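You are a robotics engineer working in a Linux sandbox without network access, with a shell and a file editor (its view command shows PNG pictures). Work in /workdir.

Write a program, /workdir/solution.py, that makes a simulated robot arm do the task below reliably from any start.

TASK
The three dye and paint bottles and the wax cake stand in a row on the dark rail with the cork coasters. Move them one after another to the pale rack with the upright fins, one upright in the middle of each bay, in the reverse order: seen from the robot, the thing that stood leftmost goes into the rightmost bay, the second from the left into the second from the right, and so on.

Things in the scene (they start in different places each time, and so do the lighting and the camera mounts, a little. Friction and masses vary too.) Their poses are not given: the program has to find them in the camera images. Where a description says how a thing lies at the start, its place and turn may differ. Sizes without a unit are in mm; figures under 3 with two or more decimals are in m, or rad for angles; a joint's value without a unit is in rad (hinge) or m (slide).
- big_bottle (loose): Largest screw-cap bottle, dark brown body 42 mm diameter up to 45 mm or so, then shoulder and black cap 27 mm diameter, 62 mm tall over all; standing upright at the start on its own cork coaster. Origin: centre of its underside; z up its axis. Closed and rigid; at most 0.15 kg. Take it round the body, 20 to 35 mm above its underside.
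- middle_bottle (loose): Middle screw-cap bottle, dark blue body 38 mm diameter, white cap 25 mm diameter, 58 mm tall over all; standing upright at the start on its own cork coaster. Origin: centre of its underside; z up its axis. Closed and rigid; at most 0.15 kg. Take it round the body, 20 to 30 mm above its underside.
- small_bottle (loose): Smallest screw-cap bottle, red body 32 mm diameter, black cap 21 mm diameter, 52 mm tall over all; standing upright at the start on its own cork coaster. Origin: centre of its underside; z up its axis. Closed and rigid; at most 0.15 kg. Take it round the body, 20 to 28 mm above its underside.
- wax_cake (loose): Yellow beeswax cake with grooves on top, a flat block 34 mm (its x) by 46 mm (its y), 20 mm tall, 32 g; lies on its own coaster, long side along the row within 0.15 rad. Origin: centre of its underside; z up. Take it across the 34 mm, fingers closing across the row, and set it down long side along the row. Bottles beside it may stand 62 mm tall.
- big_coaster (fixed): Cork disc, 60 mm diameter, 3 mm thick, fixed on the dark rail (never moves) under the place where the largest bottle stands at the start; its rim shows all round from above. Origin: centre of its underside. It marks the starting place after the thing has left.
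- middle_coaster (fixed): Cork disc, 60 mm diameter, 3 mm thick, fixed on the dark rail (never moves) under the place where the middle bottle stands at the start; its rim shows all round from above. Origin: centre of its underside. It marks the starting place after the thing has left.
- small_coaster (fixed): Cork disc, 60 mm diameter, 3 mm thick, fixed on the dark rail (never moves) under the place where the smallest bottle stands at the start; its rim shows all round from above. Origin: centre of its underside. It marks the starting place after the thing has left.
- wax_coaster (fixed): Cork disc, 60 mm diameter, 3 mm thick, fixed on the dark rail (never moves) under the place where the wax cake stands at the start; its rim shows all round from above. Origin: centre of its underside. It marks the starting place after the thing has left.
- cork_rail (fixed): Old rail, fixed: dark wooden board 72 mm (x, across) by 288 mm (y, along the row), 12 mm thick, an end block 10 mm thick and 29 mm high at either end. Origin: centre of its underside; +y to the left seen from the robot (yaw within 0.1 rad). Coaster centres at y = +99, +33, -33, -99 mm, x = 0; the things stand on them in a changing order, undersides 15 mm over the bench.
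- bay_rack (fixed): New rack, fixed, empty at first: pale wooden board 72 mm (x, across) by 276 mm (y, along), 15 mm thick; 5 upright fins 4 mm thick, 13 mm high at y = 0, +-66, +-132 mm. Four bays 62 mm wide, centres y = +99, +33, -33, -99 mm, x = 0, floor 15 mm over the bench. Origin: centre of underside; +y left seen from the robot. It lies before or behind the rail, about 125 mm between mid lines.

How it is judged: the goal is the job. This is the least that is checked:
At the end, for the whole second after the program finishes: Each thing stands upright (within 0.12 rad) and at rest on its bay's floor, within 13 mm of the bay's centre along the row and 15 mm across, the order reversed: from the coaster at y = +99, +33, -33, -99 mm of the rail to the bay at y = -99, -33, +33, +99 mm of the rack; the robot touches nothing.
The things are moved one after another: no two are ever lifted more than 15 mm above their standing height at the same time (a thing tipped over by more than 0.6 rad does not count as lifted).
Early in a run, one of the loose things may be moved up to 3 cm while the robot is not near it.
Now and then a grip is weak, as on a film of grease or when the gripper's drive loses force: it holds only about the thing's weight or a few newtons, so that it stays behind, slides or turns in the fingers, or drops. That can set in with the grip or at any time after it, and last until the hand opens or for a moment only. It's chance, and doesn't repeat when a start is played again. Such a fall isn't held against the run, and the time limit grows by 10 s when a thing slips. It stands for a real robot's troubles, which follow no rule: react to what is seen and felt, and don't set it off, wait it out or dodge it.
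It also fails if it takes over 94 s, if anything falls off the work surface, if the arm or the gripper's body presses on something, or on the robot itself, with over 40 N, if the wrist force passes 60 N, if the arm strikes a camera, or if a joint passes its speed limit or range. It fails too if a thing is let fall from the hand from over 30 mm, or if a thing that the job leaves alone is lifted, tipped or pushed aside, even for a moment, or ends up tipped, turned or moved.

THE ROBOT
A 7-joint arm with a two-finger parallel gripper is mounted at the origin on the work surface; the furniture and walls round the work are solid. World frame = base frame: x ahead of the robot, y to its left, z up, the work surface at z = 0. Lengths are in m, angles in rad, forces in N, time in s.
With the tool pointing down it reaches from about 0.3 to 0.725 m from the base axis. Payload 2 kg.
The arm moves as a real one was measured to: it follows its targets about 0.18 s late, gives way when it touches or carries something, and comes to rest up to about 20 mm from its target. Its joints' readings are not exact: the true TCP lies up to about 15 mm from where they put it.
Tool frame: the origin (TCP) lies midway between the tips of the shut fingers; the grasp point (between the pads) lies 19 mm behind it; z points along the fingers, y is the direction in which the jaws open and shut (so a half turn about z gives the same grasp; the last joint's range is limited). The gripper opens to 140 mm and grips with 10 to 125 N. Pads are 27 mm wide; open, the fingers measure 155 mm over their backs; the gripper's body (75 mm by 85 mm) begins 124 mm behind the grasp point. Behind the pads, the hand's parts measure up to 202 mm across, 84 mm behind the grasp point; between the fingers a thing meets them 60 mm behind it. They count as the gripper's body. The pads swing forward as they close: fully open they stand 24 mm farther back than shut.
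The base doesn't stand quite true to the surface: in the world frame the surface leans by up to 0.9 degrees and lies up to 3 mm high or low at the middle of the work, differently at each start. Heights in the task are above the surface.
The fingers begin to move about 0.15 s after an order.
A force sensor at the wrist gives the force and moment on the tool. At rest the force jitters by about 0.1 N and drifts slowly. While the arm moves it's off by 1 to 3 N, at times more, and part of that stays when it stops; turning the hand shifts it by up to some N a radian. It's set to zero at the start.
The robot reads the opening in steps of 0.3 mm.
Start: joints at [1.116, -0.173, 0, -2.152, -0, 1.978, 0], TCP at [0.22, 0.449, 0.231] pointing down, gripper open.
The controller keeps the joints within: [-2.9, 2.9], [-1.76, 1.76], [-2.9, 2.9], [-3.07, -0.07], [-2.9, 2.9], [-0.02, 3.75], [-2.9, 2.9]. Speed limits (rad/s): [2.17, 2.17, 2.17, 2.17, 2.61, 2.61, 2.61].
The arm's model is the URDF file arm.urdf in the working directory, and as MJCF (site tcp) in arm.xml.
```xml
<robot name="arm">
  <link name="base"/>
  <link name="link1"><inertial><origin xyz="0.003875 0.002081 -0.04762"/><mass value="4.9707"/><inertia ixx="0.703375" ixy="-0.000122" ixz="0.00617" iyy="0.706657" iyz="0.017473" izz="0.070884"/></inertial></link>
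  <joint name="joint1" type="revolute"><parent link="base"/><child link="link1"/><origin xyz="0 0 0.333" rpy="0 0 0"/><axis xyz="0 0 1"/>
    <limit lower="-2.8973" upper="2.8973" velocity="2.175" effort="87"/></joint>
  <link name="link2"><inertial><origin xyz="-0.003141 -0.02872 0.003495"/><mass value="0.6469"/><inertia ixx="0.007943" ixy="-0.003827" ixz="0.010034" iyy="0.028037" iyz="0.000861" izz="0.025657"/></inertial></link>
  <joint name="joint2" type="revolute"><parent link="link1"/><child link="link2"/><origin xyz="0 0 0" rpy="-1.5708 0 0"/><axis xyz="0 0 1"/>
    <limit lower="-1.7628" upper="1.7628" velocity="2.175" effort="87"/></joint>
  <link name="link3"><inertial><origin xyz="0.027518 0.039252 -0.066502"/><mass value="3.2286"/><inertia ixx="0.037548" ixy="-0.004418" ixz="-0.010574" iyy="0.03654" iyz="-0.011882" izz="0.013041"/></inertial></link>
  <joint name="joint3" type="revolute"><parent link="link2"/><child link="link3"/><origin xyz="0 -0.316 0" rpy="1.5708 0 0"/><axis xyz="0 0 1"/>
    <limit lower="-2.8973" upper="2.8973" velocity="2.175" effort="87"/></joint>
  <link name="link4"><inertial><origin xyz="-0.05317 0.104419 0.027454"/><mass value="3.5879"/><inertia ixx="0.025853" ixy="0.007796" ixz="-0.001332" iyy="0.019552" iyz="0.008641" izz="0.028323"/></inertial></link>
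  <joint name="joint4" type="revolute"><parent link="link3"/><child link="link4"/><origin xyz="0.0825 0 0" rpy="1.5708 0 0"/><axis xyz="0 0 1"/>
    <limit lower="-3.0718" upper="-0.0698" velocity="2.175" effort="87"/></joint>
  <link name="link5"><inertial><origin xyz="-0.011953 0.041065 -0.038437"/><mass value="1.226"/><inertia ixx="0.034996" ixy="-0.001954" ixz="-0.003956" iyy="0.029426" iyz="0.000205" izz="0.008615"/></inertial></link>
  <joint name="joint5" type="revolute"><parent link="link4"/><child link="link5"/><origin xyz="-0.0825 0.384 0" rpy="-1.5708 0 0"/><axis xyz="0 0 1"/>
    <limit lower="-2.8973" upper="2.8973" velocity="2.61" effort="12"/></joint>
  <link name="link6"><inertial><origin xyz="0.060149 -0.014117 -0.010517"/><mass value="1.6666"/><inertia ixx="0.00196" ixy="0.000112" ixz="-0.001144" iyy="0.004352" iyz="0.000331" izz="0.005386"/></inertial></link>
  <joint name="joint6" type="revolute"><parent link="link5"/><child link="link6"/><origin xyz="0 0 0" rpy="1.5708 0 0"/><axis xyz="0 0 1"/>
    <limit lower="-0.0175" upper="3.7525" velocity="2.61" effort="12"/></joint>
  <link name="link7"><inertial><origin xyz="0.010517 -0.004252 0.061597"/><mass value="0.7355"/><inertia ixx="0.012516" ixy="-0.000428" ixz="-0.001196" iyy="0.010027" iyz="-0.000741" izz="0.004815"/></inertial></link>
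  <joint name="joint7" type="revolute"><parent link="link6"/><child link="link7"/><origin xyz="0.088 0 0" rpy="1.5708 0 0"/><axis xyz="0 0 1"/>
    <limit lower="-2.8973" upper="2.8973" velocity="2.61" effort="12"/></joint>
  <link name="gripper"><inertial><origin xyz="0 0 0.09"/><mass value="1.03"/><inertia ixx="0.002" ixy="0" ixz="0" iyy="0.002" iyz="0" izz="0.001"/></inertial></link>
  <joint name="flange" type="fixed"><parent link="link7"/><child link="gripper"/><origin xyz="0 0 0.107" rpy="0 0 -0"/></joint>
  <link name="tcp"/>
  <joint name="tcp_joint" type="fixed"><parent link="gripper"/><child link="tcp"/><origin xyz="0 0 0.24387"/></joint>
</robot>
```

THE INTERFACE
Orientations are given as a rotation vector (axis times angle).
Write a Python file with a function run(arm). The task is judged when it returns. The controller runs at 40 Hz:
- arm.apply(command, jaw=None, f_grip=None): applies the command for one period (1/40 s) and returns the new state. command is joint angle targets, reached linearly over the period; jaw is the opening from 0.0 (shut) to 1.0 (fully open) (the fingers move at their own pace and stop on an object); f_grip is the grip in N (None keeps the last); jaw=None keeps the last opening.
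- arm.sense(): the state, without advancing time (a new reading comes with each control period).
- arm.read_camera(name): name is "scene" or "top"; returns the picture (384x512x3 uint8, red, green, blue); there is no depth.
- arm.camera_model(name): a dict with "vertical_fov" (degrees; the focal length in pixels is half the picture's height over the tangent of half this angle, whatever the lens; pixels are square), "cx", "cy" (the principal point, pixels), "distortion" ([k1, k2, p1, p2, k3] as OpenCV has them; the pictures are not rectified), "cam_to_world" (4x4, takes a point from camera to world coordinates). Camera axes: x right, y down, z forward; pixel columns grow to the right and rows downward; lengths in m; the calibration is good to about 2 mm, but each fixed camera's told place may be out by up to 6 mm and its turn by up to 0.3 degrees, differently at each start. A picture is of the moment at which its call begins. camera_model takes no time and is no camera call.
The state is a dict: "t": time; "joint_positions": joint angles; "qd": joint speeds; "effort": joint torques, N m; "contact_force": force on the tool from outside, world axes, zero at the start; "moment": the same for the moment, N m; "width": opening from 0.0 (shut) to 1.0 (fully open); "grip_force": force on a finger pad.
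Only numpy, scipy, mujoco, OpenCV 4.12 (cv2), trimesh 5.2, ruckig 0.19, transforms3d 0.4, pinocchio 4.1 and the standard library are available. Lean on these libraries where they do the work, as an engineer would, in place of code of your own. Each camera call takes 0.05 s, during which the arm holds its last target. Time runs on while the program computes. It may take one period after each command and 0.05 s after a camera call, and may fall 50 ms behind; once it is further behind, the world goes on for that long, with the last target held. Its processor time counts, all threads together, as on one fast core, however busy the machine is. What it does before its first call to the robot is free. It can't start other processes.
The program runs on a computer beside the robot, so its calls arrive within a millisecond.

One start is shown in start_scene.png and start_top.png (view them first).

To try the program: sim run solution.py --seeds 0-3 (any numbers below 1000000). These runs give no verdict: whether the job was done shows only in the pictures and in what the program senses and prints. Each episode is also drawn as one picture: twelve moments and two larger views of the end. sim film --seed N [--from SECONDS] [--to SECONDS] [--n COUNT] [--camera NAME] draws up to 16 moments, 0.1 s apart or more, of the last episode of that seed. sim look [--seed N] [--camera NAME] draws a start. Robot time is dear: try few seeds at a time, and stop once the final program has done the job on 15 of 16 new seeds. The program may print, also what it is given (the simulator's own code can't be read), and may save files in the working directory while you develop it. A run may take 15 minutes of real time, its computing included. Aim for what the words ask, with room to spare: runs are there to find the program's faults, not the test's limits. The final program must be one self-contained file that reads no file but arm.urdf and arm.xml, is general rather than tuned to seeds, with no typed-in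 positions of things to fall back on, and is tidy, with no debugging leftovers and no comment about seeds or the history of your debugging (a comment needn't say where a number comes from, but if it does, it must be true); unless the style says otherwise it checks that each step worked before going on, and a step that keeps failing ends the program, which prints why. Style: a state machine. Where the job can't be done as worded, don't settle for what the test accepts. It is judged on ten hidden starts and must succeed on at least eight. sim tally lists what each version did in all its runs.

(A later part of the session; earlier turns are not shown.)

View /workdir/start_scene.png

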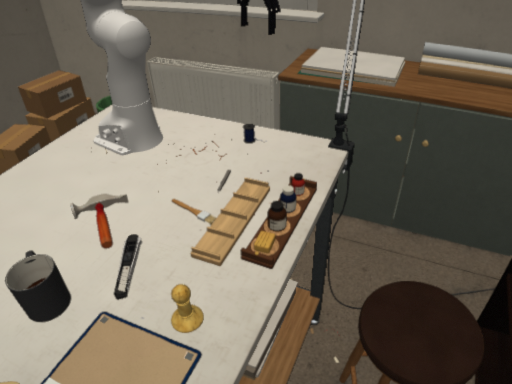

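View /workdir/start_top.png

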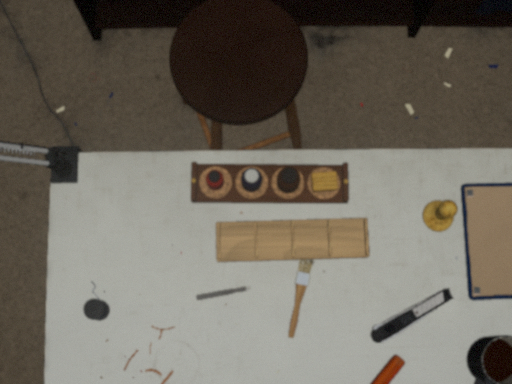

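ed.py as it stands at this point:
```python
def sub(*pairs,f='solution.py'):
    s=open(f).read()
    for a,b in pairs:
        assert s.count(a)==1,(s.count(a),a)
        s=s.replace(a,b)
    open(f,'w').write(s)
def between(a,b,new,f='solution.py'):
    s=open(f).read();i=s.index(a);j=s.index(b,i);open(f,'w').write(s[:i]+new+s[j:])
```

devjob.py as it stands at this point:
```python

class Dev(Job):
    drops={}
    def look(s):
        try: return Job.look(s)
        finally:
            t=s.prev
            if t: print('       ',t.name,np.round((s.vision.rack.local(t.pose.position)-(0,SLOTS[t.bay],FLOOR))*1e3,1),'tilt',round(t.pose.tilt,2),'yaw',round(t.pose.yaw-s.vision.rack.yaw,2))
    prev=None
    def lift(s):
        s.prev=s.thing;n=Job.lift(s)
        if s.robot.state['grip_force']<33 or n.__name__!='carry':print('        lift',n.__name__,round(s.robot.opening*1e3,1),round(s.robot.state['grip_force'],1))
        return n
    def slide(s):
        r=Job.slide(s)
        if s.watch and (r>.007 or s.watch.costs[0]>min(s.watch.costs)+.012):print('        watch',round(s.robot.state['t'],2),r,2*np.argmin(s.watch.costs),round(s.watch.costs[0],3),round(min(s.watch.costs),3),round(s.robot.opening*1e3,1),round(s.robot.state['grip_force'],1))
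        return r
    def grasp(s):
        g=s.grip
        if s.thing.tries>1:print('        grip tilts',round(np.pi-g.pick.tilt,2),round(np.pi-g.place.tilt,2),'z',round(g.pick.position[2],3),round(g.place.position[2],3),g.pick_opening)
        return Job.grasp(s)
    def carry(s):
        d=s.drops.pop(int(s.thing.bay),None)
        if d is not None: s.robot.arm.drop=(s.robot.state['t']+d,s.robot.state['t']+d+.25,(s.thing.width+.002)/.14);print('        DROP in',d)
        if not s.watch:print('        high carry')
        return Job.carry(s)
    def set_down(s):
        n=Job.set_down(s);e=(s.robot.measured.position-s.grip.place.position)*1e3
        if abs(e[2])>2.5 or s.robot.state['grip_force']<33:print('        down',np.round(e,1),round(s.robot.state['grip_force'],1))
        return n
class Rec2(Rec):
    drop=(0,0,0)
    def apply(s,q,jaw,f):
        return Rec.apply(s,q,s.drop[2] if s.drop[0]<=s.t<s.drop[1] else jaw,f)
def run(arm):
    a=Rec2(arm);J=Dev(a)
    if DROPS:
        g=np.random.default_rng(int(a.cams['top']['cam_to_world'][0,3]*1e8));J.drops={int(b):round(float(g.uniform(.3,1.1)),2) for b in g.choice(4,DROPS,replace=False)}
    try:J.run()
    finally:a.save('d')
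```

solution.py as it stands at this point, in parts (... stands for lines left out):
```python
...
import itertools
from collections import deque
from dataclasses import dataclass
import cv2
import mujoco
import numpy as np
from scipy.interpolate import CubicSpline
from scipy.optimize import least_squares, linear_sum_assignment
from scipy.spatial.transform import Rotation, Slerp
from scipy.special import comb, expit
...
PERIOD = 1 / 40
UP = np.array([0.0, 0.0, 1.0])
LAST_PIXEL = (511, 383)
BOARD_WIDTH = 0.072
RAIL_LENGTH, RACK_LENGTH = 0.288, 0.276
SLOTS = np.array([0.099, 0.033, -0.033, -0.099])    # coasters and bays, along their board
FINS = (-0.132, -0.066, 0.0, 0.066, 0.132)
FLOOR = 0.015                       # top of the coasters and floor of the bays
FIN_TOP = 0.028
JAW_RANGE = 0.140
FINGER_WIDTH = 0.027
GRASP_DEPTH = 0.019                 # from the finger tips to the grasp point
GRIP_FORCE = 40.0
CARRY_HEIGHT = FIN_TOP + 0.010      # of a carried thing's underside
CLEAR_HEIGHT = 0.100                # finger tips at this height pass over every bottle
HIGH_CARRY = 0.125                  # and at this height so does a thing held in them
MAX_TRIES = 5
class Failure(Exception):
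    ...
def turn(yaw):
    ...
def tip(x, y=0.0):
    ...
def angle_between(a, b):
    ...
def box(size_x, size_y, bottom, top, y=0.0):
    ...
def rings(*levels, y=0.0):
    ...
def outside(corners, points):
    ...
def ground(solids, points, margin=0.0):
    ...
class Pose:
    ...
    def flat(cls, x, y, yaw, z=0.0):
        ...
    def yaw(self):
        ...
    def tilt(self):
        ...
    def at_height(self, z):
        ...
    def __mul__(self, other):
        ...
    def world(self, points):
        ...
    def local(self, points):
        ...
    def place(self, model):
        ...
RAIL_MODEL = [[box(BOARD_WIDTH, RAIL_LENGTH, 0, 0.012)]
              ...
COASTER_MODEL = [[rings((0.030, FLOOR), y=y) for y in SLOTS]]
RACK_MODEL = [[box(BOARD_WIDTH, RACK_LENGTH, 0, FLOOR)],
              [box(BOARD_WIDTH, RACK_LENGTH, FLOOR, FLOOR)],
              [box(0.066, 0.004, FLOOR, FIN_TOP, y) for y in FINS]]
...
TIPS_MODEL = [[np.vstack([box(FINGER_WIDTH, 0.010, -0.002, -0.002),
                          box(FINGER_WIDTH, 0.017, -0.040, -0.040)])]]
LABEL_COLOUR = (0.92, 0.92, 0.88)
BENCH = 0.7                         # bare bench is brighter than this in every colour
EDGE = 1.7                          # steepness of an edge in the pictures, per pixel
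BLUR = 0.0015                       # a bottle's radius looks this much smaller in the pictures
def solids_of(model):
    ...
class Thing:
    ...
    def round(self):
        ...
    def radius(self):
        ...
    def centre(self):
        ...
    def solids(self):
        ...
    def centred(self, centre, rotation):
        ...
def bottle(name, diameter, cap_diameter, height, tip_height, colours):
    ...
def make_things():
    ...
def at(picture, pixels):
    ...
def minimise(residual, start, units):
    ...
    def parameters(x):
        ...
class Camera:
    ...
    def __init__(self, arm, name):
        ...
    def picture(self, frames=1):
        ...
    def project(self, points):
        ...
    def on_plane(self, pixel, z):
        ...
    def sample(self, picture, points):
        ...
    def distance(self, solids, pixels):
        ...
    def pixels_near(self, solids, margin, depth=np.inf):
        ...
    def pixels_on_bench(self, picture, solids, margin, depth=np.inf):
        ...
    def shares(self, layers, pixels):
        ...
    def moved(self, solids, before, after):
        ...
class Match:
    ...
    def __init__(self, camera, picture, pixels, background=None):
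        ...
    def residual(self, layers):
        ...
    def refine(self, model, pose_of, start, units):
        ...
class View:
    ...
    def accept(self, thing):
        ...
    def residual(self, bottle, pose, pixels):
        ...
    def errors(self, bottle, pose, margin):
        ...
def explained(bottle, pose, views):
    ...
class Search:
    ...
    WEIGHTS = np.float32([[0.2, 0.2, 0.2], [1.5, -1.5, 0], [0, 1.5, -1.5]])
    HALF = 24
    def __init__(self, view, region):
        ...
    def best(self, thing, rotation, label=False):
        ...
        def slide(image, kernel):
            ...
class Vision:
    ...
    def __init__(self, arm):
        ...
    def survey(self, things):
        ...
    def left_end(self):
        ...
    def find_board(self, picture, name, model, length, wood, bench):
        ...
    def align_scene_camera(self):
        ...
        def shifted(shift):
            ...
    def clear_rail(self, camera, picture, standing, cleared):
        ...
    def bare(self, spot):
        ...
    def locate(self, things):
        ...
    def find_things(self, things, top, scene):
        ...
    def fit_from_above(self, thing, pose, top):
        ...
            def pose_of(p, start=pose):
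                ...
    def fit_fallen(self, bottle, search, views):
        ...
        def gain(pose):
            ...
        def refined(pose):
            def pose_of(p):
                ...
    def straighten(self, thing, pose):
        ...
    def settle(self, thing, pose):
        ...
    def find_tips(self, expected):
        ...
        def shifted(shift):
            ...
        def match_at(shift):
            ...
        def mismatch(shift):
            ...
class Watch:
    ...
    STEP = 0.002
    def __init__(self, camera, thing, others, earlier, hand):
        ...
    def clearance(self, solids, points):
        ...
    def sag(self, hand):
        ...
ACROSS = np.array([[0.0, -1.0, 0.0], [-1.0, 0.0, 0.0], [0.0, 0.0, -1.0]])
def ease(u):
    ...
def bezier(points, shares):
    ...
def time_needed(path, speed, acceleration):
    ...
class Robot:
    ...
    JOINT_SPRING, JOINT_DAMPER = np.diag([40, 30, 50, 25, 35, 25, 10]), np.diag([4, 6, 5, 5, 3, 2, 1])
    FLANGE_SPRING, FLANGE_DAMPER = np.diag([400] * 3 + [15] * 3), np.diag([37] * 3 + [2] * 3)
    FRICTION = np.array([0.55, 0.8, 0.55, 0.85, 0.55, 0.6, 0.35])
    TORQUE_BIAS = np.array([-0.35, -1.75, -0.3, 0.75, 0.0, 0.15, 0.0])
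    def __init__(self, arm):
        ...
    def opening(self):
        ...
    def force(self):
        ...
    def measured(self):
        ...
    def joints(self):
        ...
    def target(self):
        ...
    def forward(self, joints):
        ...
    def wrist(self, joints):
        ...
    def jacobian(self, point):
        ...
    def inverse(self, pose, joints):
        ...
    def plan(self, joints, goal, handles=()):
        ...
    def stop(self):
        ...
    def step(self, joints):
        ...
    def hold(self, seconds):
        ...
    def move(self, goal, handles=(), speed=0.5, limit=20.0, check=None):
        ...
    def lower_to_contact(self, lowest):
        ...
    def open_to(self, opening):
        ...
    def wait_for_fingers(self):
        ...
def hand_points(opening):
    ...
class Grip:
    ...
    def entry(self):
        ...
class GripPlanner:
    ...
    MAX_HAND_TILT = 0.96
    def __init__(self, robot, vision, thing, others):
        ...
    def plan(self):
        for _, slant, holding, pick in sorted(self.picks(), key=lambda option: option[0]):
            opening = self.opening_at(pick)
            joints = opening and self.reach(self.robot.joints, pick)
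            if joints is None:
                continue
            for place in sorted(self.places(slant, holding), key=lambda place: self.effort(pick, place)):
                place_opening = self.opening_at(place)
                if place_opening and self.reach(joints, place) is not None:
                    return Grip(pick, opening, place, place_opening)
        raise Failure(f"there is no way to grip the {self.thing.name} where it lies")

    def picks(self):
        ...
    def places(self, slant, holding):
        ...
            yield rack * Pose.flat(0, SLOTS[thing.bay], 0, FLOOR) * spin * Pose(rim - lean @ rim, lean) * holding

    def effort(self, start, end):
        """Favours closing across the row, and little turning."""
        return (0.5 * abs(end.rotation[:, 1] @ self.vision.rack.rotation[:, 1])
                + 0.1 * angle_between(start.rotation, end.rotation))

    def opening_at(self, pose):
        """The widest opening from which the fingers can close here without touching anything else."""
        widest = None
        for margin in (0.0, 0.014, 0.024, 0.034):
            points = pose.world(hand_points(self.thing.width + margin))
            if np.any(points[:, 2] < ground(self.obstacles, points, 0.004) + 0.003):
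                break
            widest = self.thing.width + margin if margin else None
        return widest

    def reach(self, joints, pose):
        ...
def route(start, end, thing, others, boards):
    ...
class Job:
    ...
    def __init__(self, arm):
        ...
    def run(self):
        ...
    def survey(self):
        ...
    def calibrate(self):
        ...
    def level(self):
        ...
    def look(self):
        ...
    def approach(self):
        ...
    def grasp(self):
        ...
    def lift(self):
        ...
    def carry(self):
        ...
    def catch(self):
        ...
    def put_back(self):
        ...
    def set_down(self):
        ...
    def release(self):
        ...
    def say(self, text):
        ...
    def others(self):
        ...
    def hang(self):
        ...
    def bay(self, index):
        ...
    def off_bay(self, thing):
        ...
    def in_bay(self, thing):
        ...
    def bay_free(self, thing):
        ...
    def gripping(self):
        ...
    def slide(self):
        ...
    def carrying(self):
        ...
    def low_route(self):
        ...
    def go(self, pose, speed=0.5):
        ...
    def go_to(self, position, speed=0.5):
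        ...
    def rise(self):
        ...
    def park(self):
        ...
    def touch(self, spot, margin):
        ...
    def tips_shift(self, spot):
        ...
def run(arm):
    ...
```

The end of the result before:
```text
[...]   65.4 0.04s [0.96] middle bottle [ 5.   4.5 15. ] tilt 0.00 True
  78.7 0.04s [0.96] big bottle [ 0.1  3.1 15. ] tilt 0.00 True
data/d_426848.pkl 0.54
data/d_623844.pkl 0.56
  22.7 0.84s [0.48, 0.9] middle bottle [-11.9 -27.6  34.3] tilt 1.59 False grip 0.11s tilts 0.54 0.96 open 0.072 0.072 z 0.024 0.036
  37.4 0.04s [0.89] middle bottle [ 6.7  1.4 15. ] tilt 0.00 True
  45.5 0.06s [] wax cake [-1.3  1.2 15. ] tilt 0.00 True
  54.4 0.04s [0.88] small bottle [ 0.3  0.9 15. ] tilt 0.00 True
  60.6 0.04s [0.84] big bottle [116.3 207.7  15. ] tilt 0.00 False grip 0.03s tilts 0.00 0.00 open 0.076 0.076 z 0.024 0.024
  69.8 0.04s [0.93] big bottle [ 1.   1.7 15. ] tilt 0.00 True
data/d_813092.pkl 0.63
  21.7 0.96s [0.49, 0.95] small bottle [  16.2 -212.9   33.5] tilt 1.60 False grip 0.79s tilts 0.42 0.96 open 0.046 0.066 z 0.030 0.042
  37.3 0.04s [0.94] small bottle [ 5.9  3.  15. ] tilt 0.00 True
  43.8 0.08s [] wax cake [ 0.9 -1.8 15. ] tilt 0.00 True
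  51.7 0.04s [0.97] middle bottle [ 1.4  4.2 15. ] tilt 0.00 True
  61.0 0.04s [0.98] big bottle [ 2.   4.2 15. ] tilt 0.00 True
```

```bash
cd /workdir; python - <<'E'
from ed import *
sub(('''        for _, slant, holding, pick in sorted(self.picks(), key=lambda option: option[0]):
            opening = self.opening_at(pick)
''','''        picks = sorted(self.picks(), key=lambda option: option[0])
        for room, (_, slant, holding, pick) in itertools.product((0.004, 0.001), picks):
            opening = self.opening_at(pick, room)
'''),("self.opening_at(place)","self.opening_at(place, room)"),
('''    def opening_at(self, pose):
        """The widest opening from which the fingers can close here without touching anything else."""''','''    def opening_at(self, pose, room):
        """The widest opening from which the fingers can close here with `room` to everything else."""'''),
("ground(self.obstacles, points, 0.004)","ground(self.obstacles, points, room)"))
E
OMP_NUM_THREADS=1 python t_p.py | tail -2; awk 'length>120' solution.py; wc -l solution.py; sed -n '/^class GripPlanner/,$p' solution.py
```

```text
float32 0.005655961999999959 False 0.3696406
Counter({'open+34': 509, 'low': 494, 'high': 18, 'open+24': 3})
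1236 solution.py
class GripPlanner:
    """Finds a grip that takes a thing from where it is and sets it upright in its bay.

    An upright or leaning thing is gripped along its axis.  A fallen bottle is gripped at a slant
    to its axis, and set down with the hand slanted."""

    MAX_HAND_TILT = 0.96

    def __init__(self, robot, vision, thing, others):
        self.robot, self.vision, self.thing = robot, vision, thing
        self.obstacles = vision.boards + [solid for other in others for solid in other.solids]
        self.spins = [Pose.flat(0, 0, yaw) for yaw in np.linspace(0, 2 * np.pi, 24 if thing.round else 2, False)]

    def plan(self):
        picks = sorted(self.picks(), key=lambda option: option[0])
        for room, (_, slant, holding, pick) in itertools.product((0.004, 0.001), picks):
            opening = self.opening_at(pick, room)
            joints = opening and self.reach(self.robot.joints, pick)
            if joints is None:
                continue
            for place in sorted(self.places(slant, holding), key=lambda place: self.effort(pick, place)):
                place_opening = self.opening_at(place, room)
                if place_opening and self.reach(joints, place) is not None:
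                    return Grip(pick, opening, place, place_opening)
        raise Failure(f"there is no way to grip the {self.thing.name} where it lies")

    def picks(self):
        """Yields cost, slant, the hand's pose on the thing but for a spin about its axis, and the
        hand's pose.  The grip may be shifted along the axis, or fall short of the full depth."""
        thing, hand = self.thing, self.robot.target
        ways = [(0.0, 0.0, 0.0)]
        if thing.round and thing.pose.tilt > 0.5:
            ways += itertools.product((0.4, 0.8, 1.05, 1.3, 1.55), (0.0, np.pi), (0.0, 0.008, -0.008, -0.015))
        for (slant, flip, shift), short in itertools.product(ways, np.arange(5 if thing.round else 3) * 0.004):
            rotation = tip(slant) @ ACROSS @ turn(flip)
            holding = Pose((thing.tip_height + GRASP_DEPTH + shift) * UP + (GRASP_DEPTH - short) * rotation[:, 2],
                           rotation)
            for spin in self.spins:
                pick = thing.pose * spin * holding
                skew, tilt = abs(pick.rotation[2, 1]), np.pi - pick.tilt
                if tilt < self.MAX_HAND_TILT and skew < 0.6:
                    cost = self.effort(hand, pick) + 2 * skew + 60 * short + 40 * abs(shift) + slant ** 2 + tilt ** 2
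                    yield cost, slant, holding, pick

    def places(self, slant, holding):
        thing, rack = self.thing, self.vision.rack
        # Part of a steep slant is left to the bottle, which then rocks down from its rim.
        rim = np.array([0, thing.width / 2, 0])
        lean = tip(-np.clip(slant - self.MAX_HAND_TILT, 0.0, 0.38))
        for spin in self.spins:
            yield rack * Pose.flat(0, SLOTS[thing.bay], 0, FLOOR) * spin * Pose(rim - lean @ rim, lean) * holding

    def effort(self, start, end):
        """Favours closing across the row, and little turning."""
        return (0.5 * abs(end.rotation[:, 1] @ self.vision.rack.rotation[:, 1])
                + 0.1 * angle_between(start.rotation, end.rotation))

    def opening_at(self, pose, room):
        """The widest opening from which the fingers can close here with `room` to everything else."""
        widest = None
        for margin in (0.0, 0.014, 0.024, 0.034):
            points = pose.world(hand_points(self.thing.width + margin))
            if np.any(points[:, 2] < ground(self.obstacles, points, room) + 0.003):
                break
            widest = self.thing.width + margin if margin else None
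        return widest

    def reach(self, joints, pose):
        """Joint angles above the pose, if the arm can go there and down to it with its wrist
        clear of its own base and of the bench's left side."""
        above = self.robot.plan(joints, pose.at_height(HIGH_CARRY))
        down = above and self.robot.plan(above[0][-1], pose)
        if down is None:
            return None
        wrists = np.array([self.robot.wrist(joints) for joints in (*above[0], *down[0])])
        if np.hypot(*wrists[:, :2].T).min() < 0.25 or wrists[-1, 1] > self.vision.left_end + 0.06:
            return None
        return above[0][-1]


def route(start, end, thing, others, boards):
    """The handles of a Bezier curve that takes a carried thing past the others, or None.  It is
    short and smooth, and keeps over the boards, where a thing that slipped wouldn't fall far."""
    u = np.linspace(0, 1, 41)
    handles = [start + (end - start) * (x, y, 0) + (inward, 0, 0)
               for x in np.linspace(0, 1, 4) for y in np.linspace(0, 1, 4) for inward in (0, -0.07)]
    controls = np.array([(start, a, b, end) for a, b in itertools.product(handles, repeat=2)])
    curves = bezier(controls, u)
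    gap = np.full(curves.shape[:2], 0.018)
    for other in others:
        size = other.radius + other.height / 2 * np.sin(other.pose.tilt)
        gap = np.minimum(gap, np.linalg.norm((curves - other.centre)[..., :2], axis=2) - thing.radius - size)
    # Near either end the gap need only grow from what it is there.
    needed = np.minimum(gap[:, :1] + 0.15 * u ** 2, gap[:, -1:] + 0.15 * (1 - u) ** 2).clip(max=0.018) - 0.002
    on_boards = np.abs([board.local(curves)[:, 1:, :2] for board in boards])
    over_board = np.all(on_boards < (0.022, 0.125), axis=3).any(axis=0)
    costs = (np.linalg.norm(np.diff(curves, axis=1), axis=2) * np.where(over_board, 1, 2.5)).sum(1)
    costs += 0.15 * np.linalg.norm(np.diff(controls, 2, axis=1), axis=2).max(1)
    costs[np.any(gap < needed, axis=1)] = np.inf
    return controls[costs.argmin(), 1:3] if np.isfinite(costs.min()) else None


# ---------------------------------------------------------------- the job

class Job:
    """A state machine: each state is a method that does one step, checks it and returns the next.

    survey > calibrate > level > look > approach > grasp > lift > carry > set_down > release > look ...

    A step that goes wrong leads back to look, by way of catch or put_back if a thing is in the hand."""

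    def __init__(self, arm):
        self.robot, self.vision = Robot(arm), Vision(arm)
        self.things = make_things()
        self.thing = None           # the one being moved
        self.grip = None
        self.watch = None           # set while a thing is carried low
        self.sag = 0.0              # how far it is known to have slid down in the fingers

    def run(self):
        state = self.survey
        try:
            while state is not None:
                state = state()
            self.say("done: every thing stands in its bay")
        except Failure as failure:
            self.say(f"gave up in state '{state.__name__}': {failure}")

    # States

    def survey(self):
        """Finds the boards and the things, and gives each thing its bay."""
        self.vision.survey(self.things)
        coasters = self.vision.rail.world(SLOTS[:, None] * (0, 1, 0) + FLOOR * UP)
        apart = np.array([np.linalg.norm(coasters - thing.pose.position, axis=1) for thing in self.things])
        for i, coaster in zip(*linear_sum_assignment(apart)):
            if apart[i, coaster] > 0.045:
                raise Failure(f"the {self.things[i].name} is not on the rail")
            self.things[i].bay = len(SLOTS) - 1 - coaster
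        return self.calibrate

    def calibrate(self):
        """In either end bay, touches the floor for the hand's height and finds the tips above it."""
        robot, first, last = self.robot, self.bay(0), self.bay(3)
        robot.open_to(0.0)
        # The shut fingers are thinnest along the jaws' way, so that is turned towards the fins.
        self.go(Pose(first + CLEAR_HEIGHT * UP, turn(self.vision.rack.yaw + np.pi / 2) @ ACROSS))
        robot.offset[2] += self.touch(first, 0.028)
        robot.offset -= self.tips_shift(first)
        self.go_to(last + 0.025 * UP)
        robot.slope = self.touch(last, 0.010) * (last - first)[:2] / np.sum((last - first) ** 2)
        robot.offset[2] -= robot.slope @ first[:2]
        robot.offset -= self.tips_shift(last) / 2
        return self.level

    def level(self):
        """Touches the bench beyond an end of the rail, for the slope from one board to the other."""
        robot, rack = self.robot, self.vision.rack
        ends = self.vision.rail.world([(0, side * (RAIL_LENGTH / 2 + 0.035), 0) for side in (1, -1)])
        spot = next(filter(self.vision.bare, sorted(ends, key=lambda end: abs(end[1] - rack.position[1]))), None)
        if spot is not None:
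            self.rise()
            self.go_to(spot + CLEAR_HEIGHT * UP)
            slope = self.touch(spot, 0.014) / rack.local(spot)[0] * rack.rotation[:2, 0]
            robot.slope += slope
            robot.offset[2] -= slope @ rack.position[:2]
        return self.look

    def look(self):
        """Takes the arm out of the picture, finds the things and picks the next one to move."""
        self.park()
        for thing in self.vision.locate(self.things):
            across, along, _ = 1000 * self.off_bay(thing)
            self.say(f"the {thing.name} is now {across:+.0f} mm across and {along:+.0f} mm along from its bay's centre")
        waiting = [thing for thing in self.things if not self.in_bay(thing)]
        if not waiting:
            return None
        ready = [thing for thing in waiting if self.bay_free(thing)]
        if not ready:
            raise Failure("the things left are in each other's bays")
        # Starting at the scene camera's end of the rail keeps the carried thing in plain view.
        self.thing = min(ready, key=lambda thing: thing.bay)
        if self.thing.tries == MAX_TRIES:
            raise Failure(f"the {self.thing.name} is still not in its bay after {MAX_TRIES} tries")
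        self.thing.tries += 1
        return self.approach

    def approach(self):
        thing = self.thing
        way = "upright" if thing.pose.tilt < 0.1 else "leaning" if thing.pose.tilt < 1.0 else "lying"
        self.say(f"moving the {thing.name} ({way}) to bay {thing.bay + 1} from the left")
        self.grip = GripPlanner(self.robot, self.vision, thing, self.others).plan()
        self.robot.open_to(self.grip.pick_opening)
        self.go(self.grip.entry.at_height(CLEAR_HEIGHT + 0.005))
        scene = self.vision.scene
        if thing.tries == 1 and scene.moved(thing.solids[:1], self.vision.last_scene, scene.picture()):
            self.say(f"the {thing.name} has moved since the last look")
            return self.look
        return self.grasp

    def grasp(self):
        robot, thing = self.robot, self.thing
        speed = 0.17 if thing.pose.tilt < 0.1 else 0.10
        if not robot.move(self.grip.pick, [self.grip.entry.position], speed, limit=8.0):
            self.say("the fingers met something on the way down")
            return self.look
        robot.hold(0.15)
        robot.open_to(0.0)
        robot.wait_for_fingers()
        if not self.gripping():
            self.say(f"the fingers closed to {robot.opening * 1000:.0f} mm, not on the {thing.name}")
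            return self.release
        self.sag, self.watch = 0.0, None
        in_view = thing.pose.tilt < 0.1 and abs(self.grip.pick.rotation[0, 1]) > 0.85
        if in_view and self.low_route() is not None:
            self.watch = Watch(self.vision.scene, thing, self.others, self.vision.last_scene, robot.measured.position)
        return self.lift

    def lift(self):
        """Lifts the thing just over the fins, or over the others if it can't go between them."""
        robot = self.robot
        height = self.hang + self.sag + CARRY_HEIGHT if self.watch else HIGH_CARRY
        lifted = robot.move(robot.target.at_height(height), speed=0.3)
        robot.hold(0.1)
        slid = self.slide()
        if not (lifted and self.gripping()) or slid > (0.015 if self.sag == 0 else 0.007):
            self.say(f"the {self.thing.name} didn't come up with the hand")
            return self.put_back
        if robot.state["grip_force"] < 0.3 * GRIP_FORCE and self.thing.tries < 3:
            self.say("the grip has gone weak")
            return self.put_back
        return self.catch if slid > 0.007 else self.carry

    def carry(self):
        robot = self.robot
        above = self.grip.place.at_height(robot.target.position[2])
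        if self.watch:
            handles = self.low_route()
            arrived = handles is not None and robot.move(above, handles, 0.3, limit=12.0, check=self.carrying)
        else:
            arrived = robot.move(above, speed=0.3, limit=12.0)
        robot.hold(0.15)
        if not arrived:
            return self.catch
        return self.set_down

    def catch(self):
        """The thing has slipped: if it is still in the fingers, tries once to carry on."""
        self.say(f"the {self.thing.name} slipped")
        if self.watch and self.gripping() and self.sag == 0:
            self.sag = max(self.slide(), 0.001)
            return self.lift
        return self.put_back

    def put_back(self):
        """Sets down what is still in the hand, where it is."""
        robot = self.robot
        if robot.opening < 0.012:
            return self.look
        base = robot.measured.position[None]
        robot.lower_to_contact(ground(self.vision.boards, base)[0] + self.hang - 0.003)
        return self.release

    def set_down(self):
        robot, place = self.robot, self.grip.place
        if robot.opening < 0.012:
            self.say(f"the {self.thing.name} has dropped")
            return self.look
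        if not self.watch and self.gripping():
            robot.move(place.at_height(place.position[2] + 0.035), speed=0.15, limit=8.0)
            robot.hold(0.1)
        robot.lower_to_contact(place.position[2] - (0.006 if self.watch else 0.016))
        return self.release

    def release(self):
        robot = self.robot
        robot.open_to(max(min(self.grip.pick_opening, self.grip.place_opening), robot.opening + 0.010))
        robot.wait_for_fingers()
        if robot.opening < robot.jaw * JAW_RANGE - 0.008:
            self.say("the fingers met something as they opened")
        return self.look

    # Helpers

    def say(self, text):
        print(f"{self.robot.state['t']:5.1f} s  {text}")

    @property
    def others(self):
        return [thing for thing in self.things if thing is not self.thing]

    @property
    def hang(self):
        """Height of the finger tips above the underside of the thing in its bay."""
        return self.grip.place.position[2] - FLOOR

    def bay(self, index):
        return self.vision.rack.world([0, SLOTS[index], FLOOR])

    def off_bay(self, thing):
        return self.vision.rack.local(thing.pose.position) - (0, SLOTS[thing.bay], FLOOR)

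    def in_bay(self, thing):
        lengthwise = thing.round or abs(np.sin(thing.pose.yaw - self.vision.rack.yaw)) < 0.25
        return thing.pose.tilt < 0.1 and lengthwise and np.all(np.abs(self.off_bay(thing)) < (0.010, 0.009, 0.003))

    def bay_free(self, thing):
        others = [solid for other in self.things if other is not thing for solid in other.solids]
        return ground(others, self.bay(thing.bay)[None], thing.radius)[0] == 0

    def gripping(self):
        """Whether the opening is the thing's width, less the give of the pads."""
        return abs(self.robot.opening + 0.002 - self.thing.width) < 0.005

    def slide(self):
        """How far the thing is seen to have slid down, beyond what is known."""
        return self.watch.sag(self.robot.measured.position) - self.sag if self.watch else 0.0

    def carrying(self):
        return self.slide() < 0.007 and self.gripping()

    def low_route(self):
        start = self.robot.target.position
        end = self.grip.place.at_height(start[2]).position
        return route(start, end, self.thing, self.others, (self.vision.rail, self.vision.rack))

    def go(self, pose, speed=0.5):
        if not self.robot.move(pose, speed=speed):
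            raise Failure("the hand ran into something")

    def go_to(self, position, speed=0.5):
        self.go(Pose(position, self.robot.target.rotation), speed)

    def rise(self):
        hand = self.robot.target
        height = CLEAR_HEIGHT if hand.rotation[2, 2] < -0.95 else HIGH_CARRY
        if hand.position[2] < height - 0.005:
            self.go(hand.at_height(height), speed=0.3)

    def park(self):
        """Takes the hand to the left of the boards, out of both cameras' view of them."""
        robot, vision = self.robot, self.vision
        self.rise()
        spot = np.array([min(vision.rail.position[0], vision.rack.position[0]) - 0.03,
                         vision.left_end + 0.10, HIGH_CARRY])
        poses = [Pose(spot, turn(yaw) @ ACROSS) for yaw in (0.0, np.pi)]
        if angle_between(robot.target.rotation, ACROSS) > 2.0:
            poses.reverse()
        self.go(next((pose for pose in poses if robot.plan(robot.joints, pose)), poses[0]))
        robot.hold(0.1)

    def touch(self, spot, margin):
        """Feels for a surface from `margin` above it; returns how much higher it seems to the arm."""
        self.go_to(spot + margin * UP, speed=0.2)
        self.robot.hold(0.1)
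        if not self.robot.lower_to_contact(spot[2] - margin):
            raise Failure("the fingers didn't meet the surface they felt for")
        return self.robot.measured.position[2] - spot[2]

    def tips_shift(self, spot):
        self.go_to(spot + 0.025 * UP)
        self.robot.hold(0.15)
        return self.vision.find_tips(self.robot.measured)


def run(arm):
    Job(arm).run()
```

```bash
cd /workdir; grep -n '^class\|^def' solution.py | tr '\n' ';' | cut -c1-1500; echo; sim run solution.py --seeds 400-415 > o2.txt; grep -v -e 'upright) to' -e drawn -e printed o2.txt | sed 's/ from its bay.s centre//; s/(forces.*limit)//'; grep drawn o2.txt
```

```text
43:class Failure(Exception):;49:def turn(yaw):;53:def tip(x, y=0.0):;57:def angle_between(a, b):;61:def box(size_x, size_y, bottom, top, y=0.0):;66:def rings(*levels, y=0.0):;73:def outside(corners, points):;81:def ground(solids, points, margin=0.0):;91:class Pose:;139:def solids_of(model):;144:class Thing:;177:def bottle(name, diameter, cap_diameter, height, tip_height, colours):;187:def make_things():;200:def at(picture, pixels):;204:def minimise(residual, start, units):;214:class Camera:;293:class Match:;316:class View:;348:def explained(bottle, pose, views):;354:class Search:;402:class Vision:;613:class Watch:;661:def ease(u):;665:def bezier(points, shares):;672:def time_needed(path, speed, acceleration):;679:class Robot:;845:def hand_points(opening):;858:class Grip:;870:class GripPlanner:;950:def route(start, end, thing, others, boards):;974:class Job:;1235:def run(arm):;

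seed 400: ran (51.61 s, 0.41 s of it while the program computed)
  peaks : {'wrist_N': 7.69, 'joint_speed': 0.62}
     24.4 s  the big bottle is now -4 mm across and -1 mm along
     33.6 s  the small bottle is now -2 mm across and -1 mm along
     42.0 s  the middle bottle is now -1 mm across and -1 mm along
     50.2 s  the wax cake is now -1 mm across and +3 mm along
     50.2 s  done: every thing stands in its bay
seed 401: ran (57.34 s, 0.39 s of it while the program computed)
  peaks : {'wrist_N': 8.83, 'joint_speed': 0.65}
     23.7 s  the middle bottle is now +2 mm across and +2 mm along
     27.1 s  the grip has gone weak
     30.7 s  the wax cake is now -129 mm across and -72 mm along
     38.9 s  the wax cake is now +1 mm across and +1 mm along
     46.9 s  the big bottle is now +2 mm across and +3 mm along
     55.9 s  the small bottle is now +3 mm across and +4 mm along
     55.9 s  done: every thing stands in its bay
seed 402: ran (52.12 s, 0.37 s of it while the program computed)
  peaks : {'wrist_N': 9.61, 'joint_speed': 0.61}
     24.6 s  the small bottle is now -2 mm across and -3 mm along
     34.0 s  the wax cake is now -1 mm across and -2 mm along
     42.5 s  the big bottle is now -1 mm across and +0 mm along
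     50.7 s  the middle bottle is now -1 mm across and +2 mm along
     50.7 s  done: every thing stands in its bay
seed 403: ran (52.37 s, 0.39 s of it while the program computed)
  peaks : {'wrist_N': 7.84, 'joint_speed': 0.63}
     24.8 s  the small bottle is now -0 mm across and -3 mm along
     34.3 s  the big bottle is now +0 mm across and -1 mm along
     42.8 s  the wax cake is now -0 mm across and -1 mm along
     50.9 s  the middle bottle is now +1 mm across and +2 mm along
     50.9 s  done: every thing stands in its bay
seed 404: ran (50.63 s, 0.53 s of it while the program computed)
  peaks : {'wrist_N': 6.69, 'joint_speed': 0.6}
     23.9 s  the big bottle is now +1 mm across and +0 mm along
     31.9 s  the wax cake is now +1 mm across and +4 mm along
     40.5 s  the middle bottle is now +3 mm across and +3 mm along
     49.2 s  the small bottle is now +3 mm across and +4 mm along
     49.2 s  done: every thing stands in its bay
seed 405: ran (50.48 s, 0.5 s of it while the program computed)
  peaks : {'wrist_N': 8.56, 'joint_speed': 0.62}
     23.9 s  the small bottle is now -3 mm across and -1 mm along
     31.9 s  the wax cake is now -3 mm across and -1 mm along
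     40.0 s  the big bottle is now -2 mm across and +1 mm along
     49.0 s  the middle bottle is now -1 mm across and +2 mm along
     49.0 s  done: every thing stands in its bay
seed 406: ran (51.3 s, 0.33 s of it while the program computed)
  peaks : {'wrist_N': 8.23, 'joint_speed': 0.64}
     24.0 s  the big bottle is now +1 mm across and +1 mm along
     32.6 s  the middle bottle is now +1 mm across and +2 mm along
     41.2 s  the small bottle is now +3 mm across and +4 mm along
     49.9 s  the wax cake is now +3 mm across and +3 mm along
     49.9 s  done: every thing stands in its bay
seed 407: ran (50.57 s, 0.47 s of it while the program computed)
  peaks : {'wrist_N': 7.46, 'joint_speed': 0.6}
     23.7 s  the big bottle is now -1 mm across and +1 mm along
     31.7 s  the small bottle is now +0 mm across and +3 mm along
     40.0 s  the wax cake is now +0 mm across and +3 mm along
     49.1 s  the middle bottle is now +2 mm across and +3 mm along
     49.1 s  done: every thing stands in its bay
seed 408: ran (51.48 s, 0.45 s of it while the program computed)
  peaks : {'wrist_N': 7.87, 'joint_speed': 0.65}
     24.2 s  the middle bottle is now -0 mm across and +1 mm along
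     33.2 s  the wax cake is now -0 mm across and -0 mm along
     41.3 s  the big bottle is now +1 mm across and +3 mm along
     50.0 s  the small bottle is now +1 mm across and +3 mm along
     50.0 s  done: every thing stands in its bay
seed 409: ran (50.26 s, 0.31 s of it while the program computed)
  peaks : {'wrist_N': 6.85, 'joint_speed': 0.59}
     23.8 s  the wax cake is now -1 mm across and -0 mm along
     31.7 s  the middle bottle is now -0 mm across and +2 mm along
     40.1 s  the small bottle is now +0 mm across and +4 mm along
     48.8 s  the big bottle is now -0 mm across and +3 mm along
     48.8 s  done: every thing stands in its bay
seed 410: ran (49.41 s, 0.33 s of it while the program computed)
  peaks : {'wrist_N': 6.88, 'joint_speed': 0.61}
     23.3 s  the wax cake is now -1 mm across and +1 mm along
     31.1 s  the middle bottle is now +1 mm across and +3 mm along
     39.2 s  the small bottle is now +1 mm across and +1 mm along
     48.0 s  the big bottle is now +1 mm across and +2 mm along
     48.0 s  done: every thing stands in its bay
seed 411: ran (51.78 s, 0.42 s of it while the program computed)
  peaks : {'wrist_N': 9.62, 'joint_speed': 0.61}
     24.3 s  the small bottle is now -2 mm across and -3 mm along
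     33.2 s  the middle bottle is now -2 mm across and -1 mm along
     41.6 s  the wax cake is now -1 mm across and -1 mm along
     50.3 s  the big bottle is now -1 mm across and +1 mm along
     50.3 s  done: every thing stands in its bay
seed 412: ran (50.48 s, 0.53 s of it while the program computed)
  peaks : {'wrist_N': 7.95, 'joint_speed': 0.64}
     24.0 s  the big bottle is now -0 mm across and -0 mm along
     32.5 s  the small bottle is now +1 mm across and +2 mm along
     40.4 s  the middle bottle is now +2 mm across and +3 mm along
     49.0 s  the wax cake is now +2 mm across and +3 mm along
     49.0 s  done: every thing stands in its bay
seed 413: ran (49.9 s, 0.57 s of it while the program computed)
  peaks : {'wrist_N': 7.75, 'joint_speed': 0.65}
     23.4 s  the middle bottle is now +2 mm across and +2 mm along
     31.8 s  the wax cake is now +1 mm across and +3 mm along
     40.0 s  the small bottle is now +3 mm across and +2 mm along
     48.5 s  the big bottle is now +3 mm across and +1 mm along
     48.5 s  done: every thing stands in its bay
seed 414: ran (51.34 s, 0.32 s of it while the program computed)
  peaks : {'wrist_N': 8.36, 'joint_speed': 0.64}
     24.4 s  the small bottle is now -1 mm across and +1 mm along
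     33.5 s  the wax cake is now +1 mm across and +1 mm along
     41.6 s  the big bottle is now +1 mm across and +3 mm along
     49.9 s  the middle bottle is now +2 mm across and +2 mm along
     49.9 s  done: every thing stands in its bay
seed 415: ran (50.02 s, 0.34 s of it while the program computed)
  peaks : {'wrist_N': 8.21, 'joint_speed': 0.65}
     23.2 s  the big bottle is now +0 mm across and +2 mm along
     31.7 s  the wax cake is now +1 mm across and +3 mm along
     40.0 s  the middle bottle is now +3 mm across and +2 mm along
     48.6 s  the small bottle is now +2 mm across and +2 mm along
     48.6 s  done: every thing stands in its bay
16 run
seed 400 drawn, picture: /workdir/pics/film_129_400.png
seed 401 drawn, picture: /workdir/pics/film_129_401.png
seed 402 drawn, picture: /workdir/pics/film_129_402.png
seed 403 drawn, picture: /workdir/pics/film_129_403.png
seed 404 drawn, picture: /workdir/pics/film_129_404.png
seed 405 drawn, picture: /workdir/pics/film_129_405.png
seed 406 drawn, picture: /workdir/pics/film_129_406.png
seed 407 drawn, picture: /workdir/pics/film_129_407.png
seed 408 drawn, picture: /workdir/pics/film_129_408.png
seed 409 drawn, picture: /workdir/pics/film_129_409.png
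seed 410 drawn, picture: /workdir/pics/film_129_410.png
seed 411 drawn, picture: /workdir/pics/film_129_411.png
seed 412 drawn, picture: /workdir/pics/film_129_412.png
seed 413 drawn, picture: /workdir/pics/film_129_413.png
seed 414 drawn, picture: /workdir/pics/film_129_414.png
seed 415 drawn, picture: /workdir/pics/film_129_415.png
```

```bash
cd /workdir; python - <<'E'
import cv2,numpy as np
o=[]
for s in range(400,416):
    im=cv2.imread(f'pics/film_129_{s}.png')
    a=cv2.resize(im[70:165,95:210],(230,190),interpolation=cv2.INTER_CUBIC);b=cv2.resize(im[675+140:675+330,600+200:600+430],(230,190))
    cv2.putText(a,str(s),(3,16),0,.6,(0,0,255),2);o.append(np.hstack([a,b]))
cv2.imwrite('m.png',np.vstack([np.hstack(o[i:i+4]) for i in range(0,16,4)]))
s=open('devjob.py').read();i=s.index("    def slide(s)");j=s.index("    def grasp(s)");open('devjob.py','w').write(s[:i]+s[j:])
E
(cat solution.py rec.py devjob.py; echo DROPS=2) > dev.py; sim run dev.py --seeds 500-503 | grep -v -e 'is now' -e printed
```

View /workdir/m.png

```text
seed 500: ran (58.66 s, 0.41 s of it while the program computed)
  peaks (forces smoothed over 0.04 s; joint_speed as a share of its limit): {'wrist_N': 8.73, 'joint_speed': 0.62}
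     14.1 s  moving the big bottle (upright) to bay 1 from the left
            big bottle [-0.2 -1.2  0. ] tilt 0.0 yaw -0.07
     23.0 s  moving the wax cake (upright) to bay 2 from the left
            DROP in 0.85
            down [-0.2  0.7 13.9] 2.2
            wax cake [12.2  1.3 -0. ] tilt 0.0 yaw 0.17
     30.7 s  moving the wax cake (upright) to bay 2 from the left
            grip tilts 0.0 0.0 z 0.021 0.021 0.068
            high carry
            wax cake [-0.1  0.3 -0. ] tilt 0.0 yaw -0.01
     39.6 s  moving the small bottle (upright) to bay 3 from the left
            lift carry 30.1 17.9
            DROP in 0.6
     44.3 s  the small bottle slipped
            down [-0.6  0.4 24.5] 40.0
            small bottle [-0.3  6.2 -0. ] tilt 0.0 yaw -0.07
     48.6 s  moving the middle bottle (upright) to bay 4 from the left
            middle bottle [0.5 0.1 0. ] tilt 0.0 yaw -0.07
     57.2 s  done: every thing stands in its bay
    saved 420815
seed 501: ran (51.26 s, 0.71 s of it while the program computed)
  peaks (forces smoothed over 0.04 s; joint_speed as a share of its limit): {'wrist_N': 8.54, 'joint_speed': 0.65}
     14.6 s  moving the wax cake (upright) to bay 1 from the left
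            wax cake [-0.5 -0.9 -0. ] tilt 0.0 yaw -0.01
     23.8 s  moving the middle bottle (upright) to bay 2 from the left
            middle bottle [0.8 2.4 0. ] tilt 0.0 yaw -0.06
     32.5 s  moving the big bottle (upright) to bay 3 from the left
            DROP in 0.88
            down [ 2.8 -0.7 21.8] 40.5
            big bottle [4.3 5.2 0. ] tilt 0.0 yaw -0.06
     40.0 s  moving the small bottle (upright) to bay 4 from the left
            DROP in 0.9
     44.8 s  the small bottle slipped
            down [-0.1 -0.9 24.9] 39.3
            small bottle [ 1.6 -2.1 -0. ] tilt 0.0 yaw -0.06
     49.7 s  done: every thing stands in its bay
    saved 177769
seed 502: ran (55.26 s, 0.36 s of it while the program computed)
  peaks (forces smoothed over 0.04 s; joint_speed as a share of its limit): {'wrist_N': 9.53, 'joint_speed': 0.61}
     14.5 s  moving the middle bottle (upright) to bay 1 from the left
            DROP in 0.75
     19.7 s  the middle bottle slipped
            middle bottle [  15.5 -186.1    0. ] tilt 0.0 yaw -0.09
     21.5 s  moving the middle bottle (upright) to bay 1 from the left
            grip tilts 0.0 0.0 z 0.03 0.03 0.07200000000000001
            middle bottle [-1.4 -1.5  0. ] tilt 0.0 yaw -0.09
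     29.6 s  moving the big bottle (upright) to bay 2 from the left
            big bottle [-0.6 -1.3  0. ] tilt 0.0 yaw -0.09
     37.8 s  moving the small bottle (upright) to bay 3 from the left
            DROP in 0.98
            down [ 0.3 -0.1 18.3] 39.4
            small bottle [ 0.4  1.3 -0. ] tilt 0.0 yaw -0.09
     45.3 s  moving the wax cake (upright) to bay 4 from the left
            wax cake [ 1.   1.8 -0. ] tilt 0.0 yaw -0.0
     53.8 s  done: every thing stands in its bay
    saved 239568
seed 503: ran (67.18 s, 1.68 s of it while the program computed)
  peaks (forces smoothed over 0.04 s; joint_speed as a share of its limit): {'wrist_N': 8.51, 'joint_speed': 0.61}
     14.4 s  moving the middle bottle (upright) to bay 1 from the left
            DROP in 0.58
     19.6 s  the middle bottle slipped
            middle bottle [  84.3 -209.4    2.5] tilt 1.38 yaw -1.53
     21.5 s  moving the middle bottle (lying) to bay 1 from the left
            grip tilts 0.58 0.8 z 0.01 0.031 0.07200000000000001
            high carry
            down [ 0.2  0.5 -5.5] 41.0
            middle bottle [2.6 4.5 0. ] tilt 0.0 yaw 0.03
     41.7 s  moving the small bottle (upright) to bay 2 from the left
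            small bottle [-1.5 -0.6 -0. ] tilt 0.0 yaw 0.03
     50.1 s  moving the big bottle (upright) to bay 3 from the left
            DROP in 0.86
            down [ 0.1  0.8 25.8] 39.7
            big bottle [-1.4  2.   0. ] tilt 0.0 yaw 0.03
     57.2 s  moving the wax cake (upright) to bay 4 from the left
            wax cake [-1.3  3.2 -0. ] tilt 0.0 yaw -0.03
     65.7 s  done: every thing stands in its bay
    saved 363299
seed 500 drawn, picture: /workdir/pics/film_133_500.png
seed 501 drawn, picture: /workdir/pics/film_133_501.png
seed 502 drawn, picture: /workdir/pics/film_133_502.png
seed 503 drawn, picture: /workdir/pics/film_133_503.png
4 run
```

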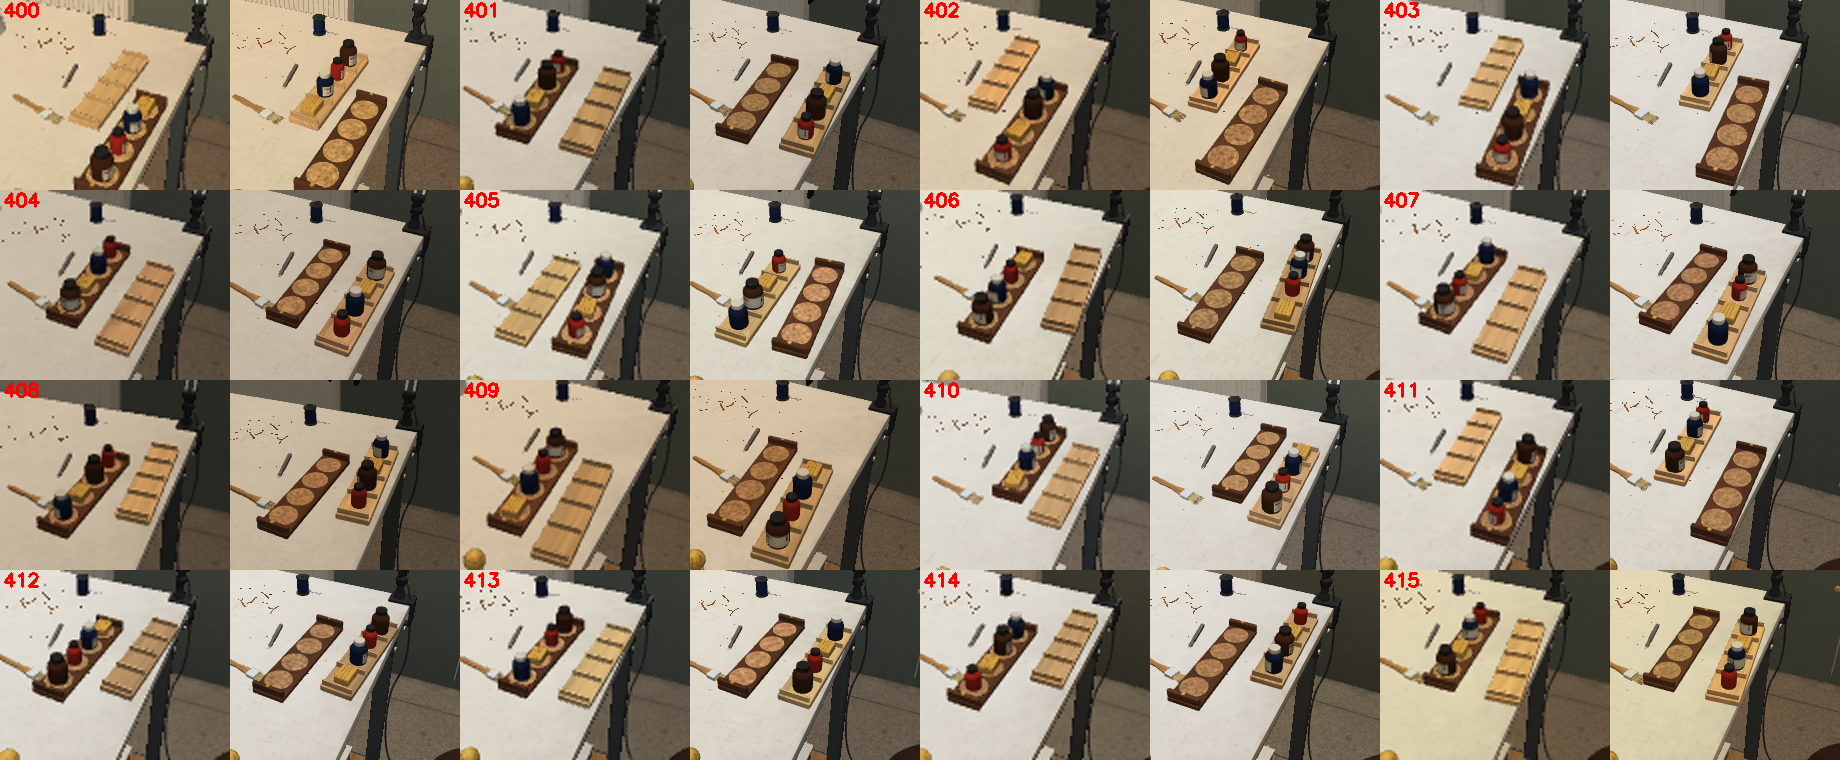

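```bash
cd /workdir; mkdir -p dev; for f in *.py; do [ $f != solution.py ] && mv $f dev/; done; mv src data o*.txt m*.png dev/; rm -rf __pycache__; grep -n -i -e seed -e debug -e 'open(' solution.py; sim tally | tail -25; ls
```

```text
versions 1-3: 18 runs
version 4, grab.py: 56 runs, on seeds 0-15,200-239; peak wrist force 0 N, highest fall 0 mm
version 5, probe2.py: 3 runs, on seeds 0-2; peak wrist force 10 N, highest fall 0 mm
version 6, probe3.py: 4 runs, on seeds 0-3; peak wrist force 8 N, highest fall 0 mm
version 7, dev.py: 6 runs, on seeds 0-5; peak wrist force 9 N, highest fall 0 mm
version 8, dev.py: 4 runs, on seeds 6-9; peak wrist force 24 N, highest fall 15 mm
version 9, dev.py: 4 runs, on seeds 6-9; peak wrist force 14 N, highest fall 13 mm
version 10, solution.py: 8 runs, on seeds 100-107; peak wrist force 9 N, highest fall 0 mm
version 11, dev.py: 1 runs, on seeds 100; peak wrist force 6 N, highest fall 0 mm
version 12, solution.py: 8 runs, on seeds 300-307; peak wrist force 9 N, highest fall 0 mm
version 13, dev.py: 1 runs, on seeds 303; peak wrist force 9 N, highest fall 0 mm
version 14, solution.py as it stands: 16 runs, on seeds 400-415; peak wrist force 10 N, highest fall 0 mm
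version 15, dev.py: 4 runs, on seeds 500-503; peak wrist force 10 N, highest fall 18 mm
arm.urdf
arm.xml
dev
pics
solution.py
start_scene.png
start_top.png
```

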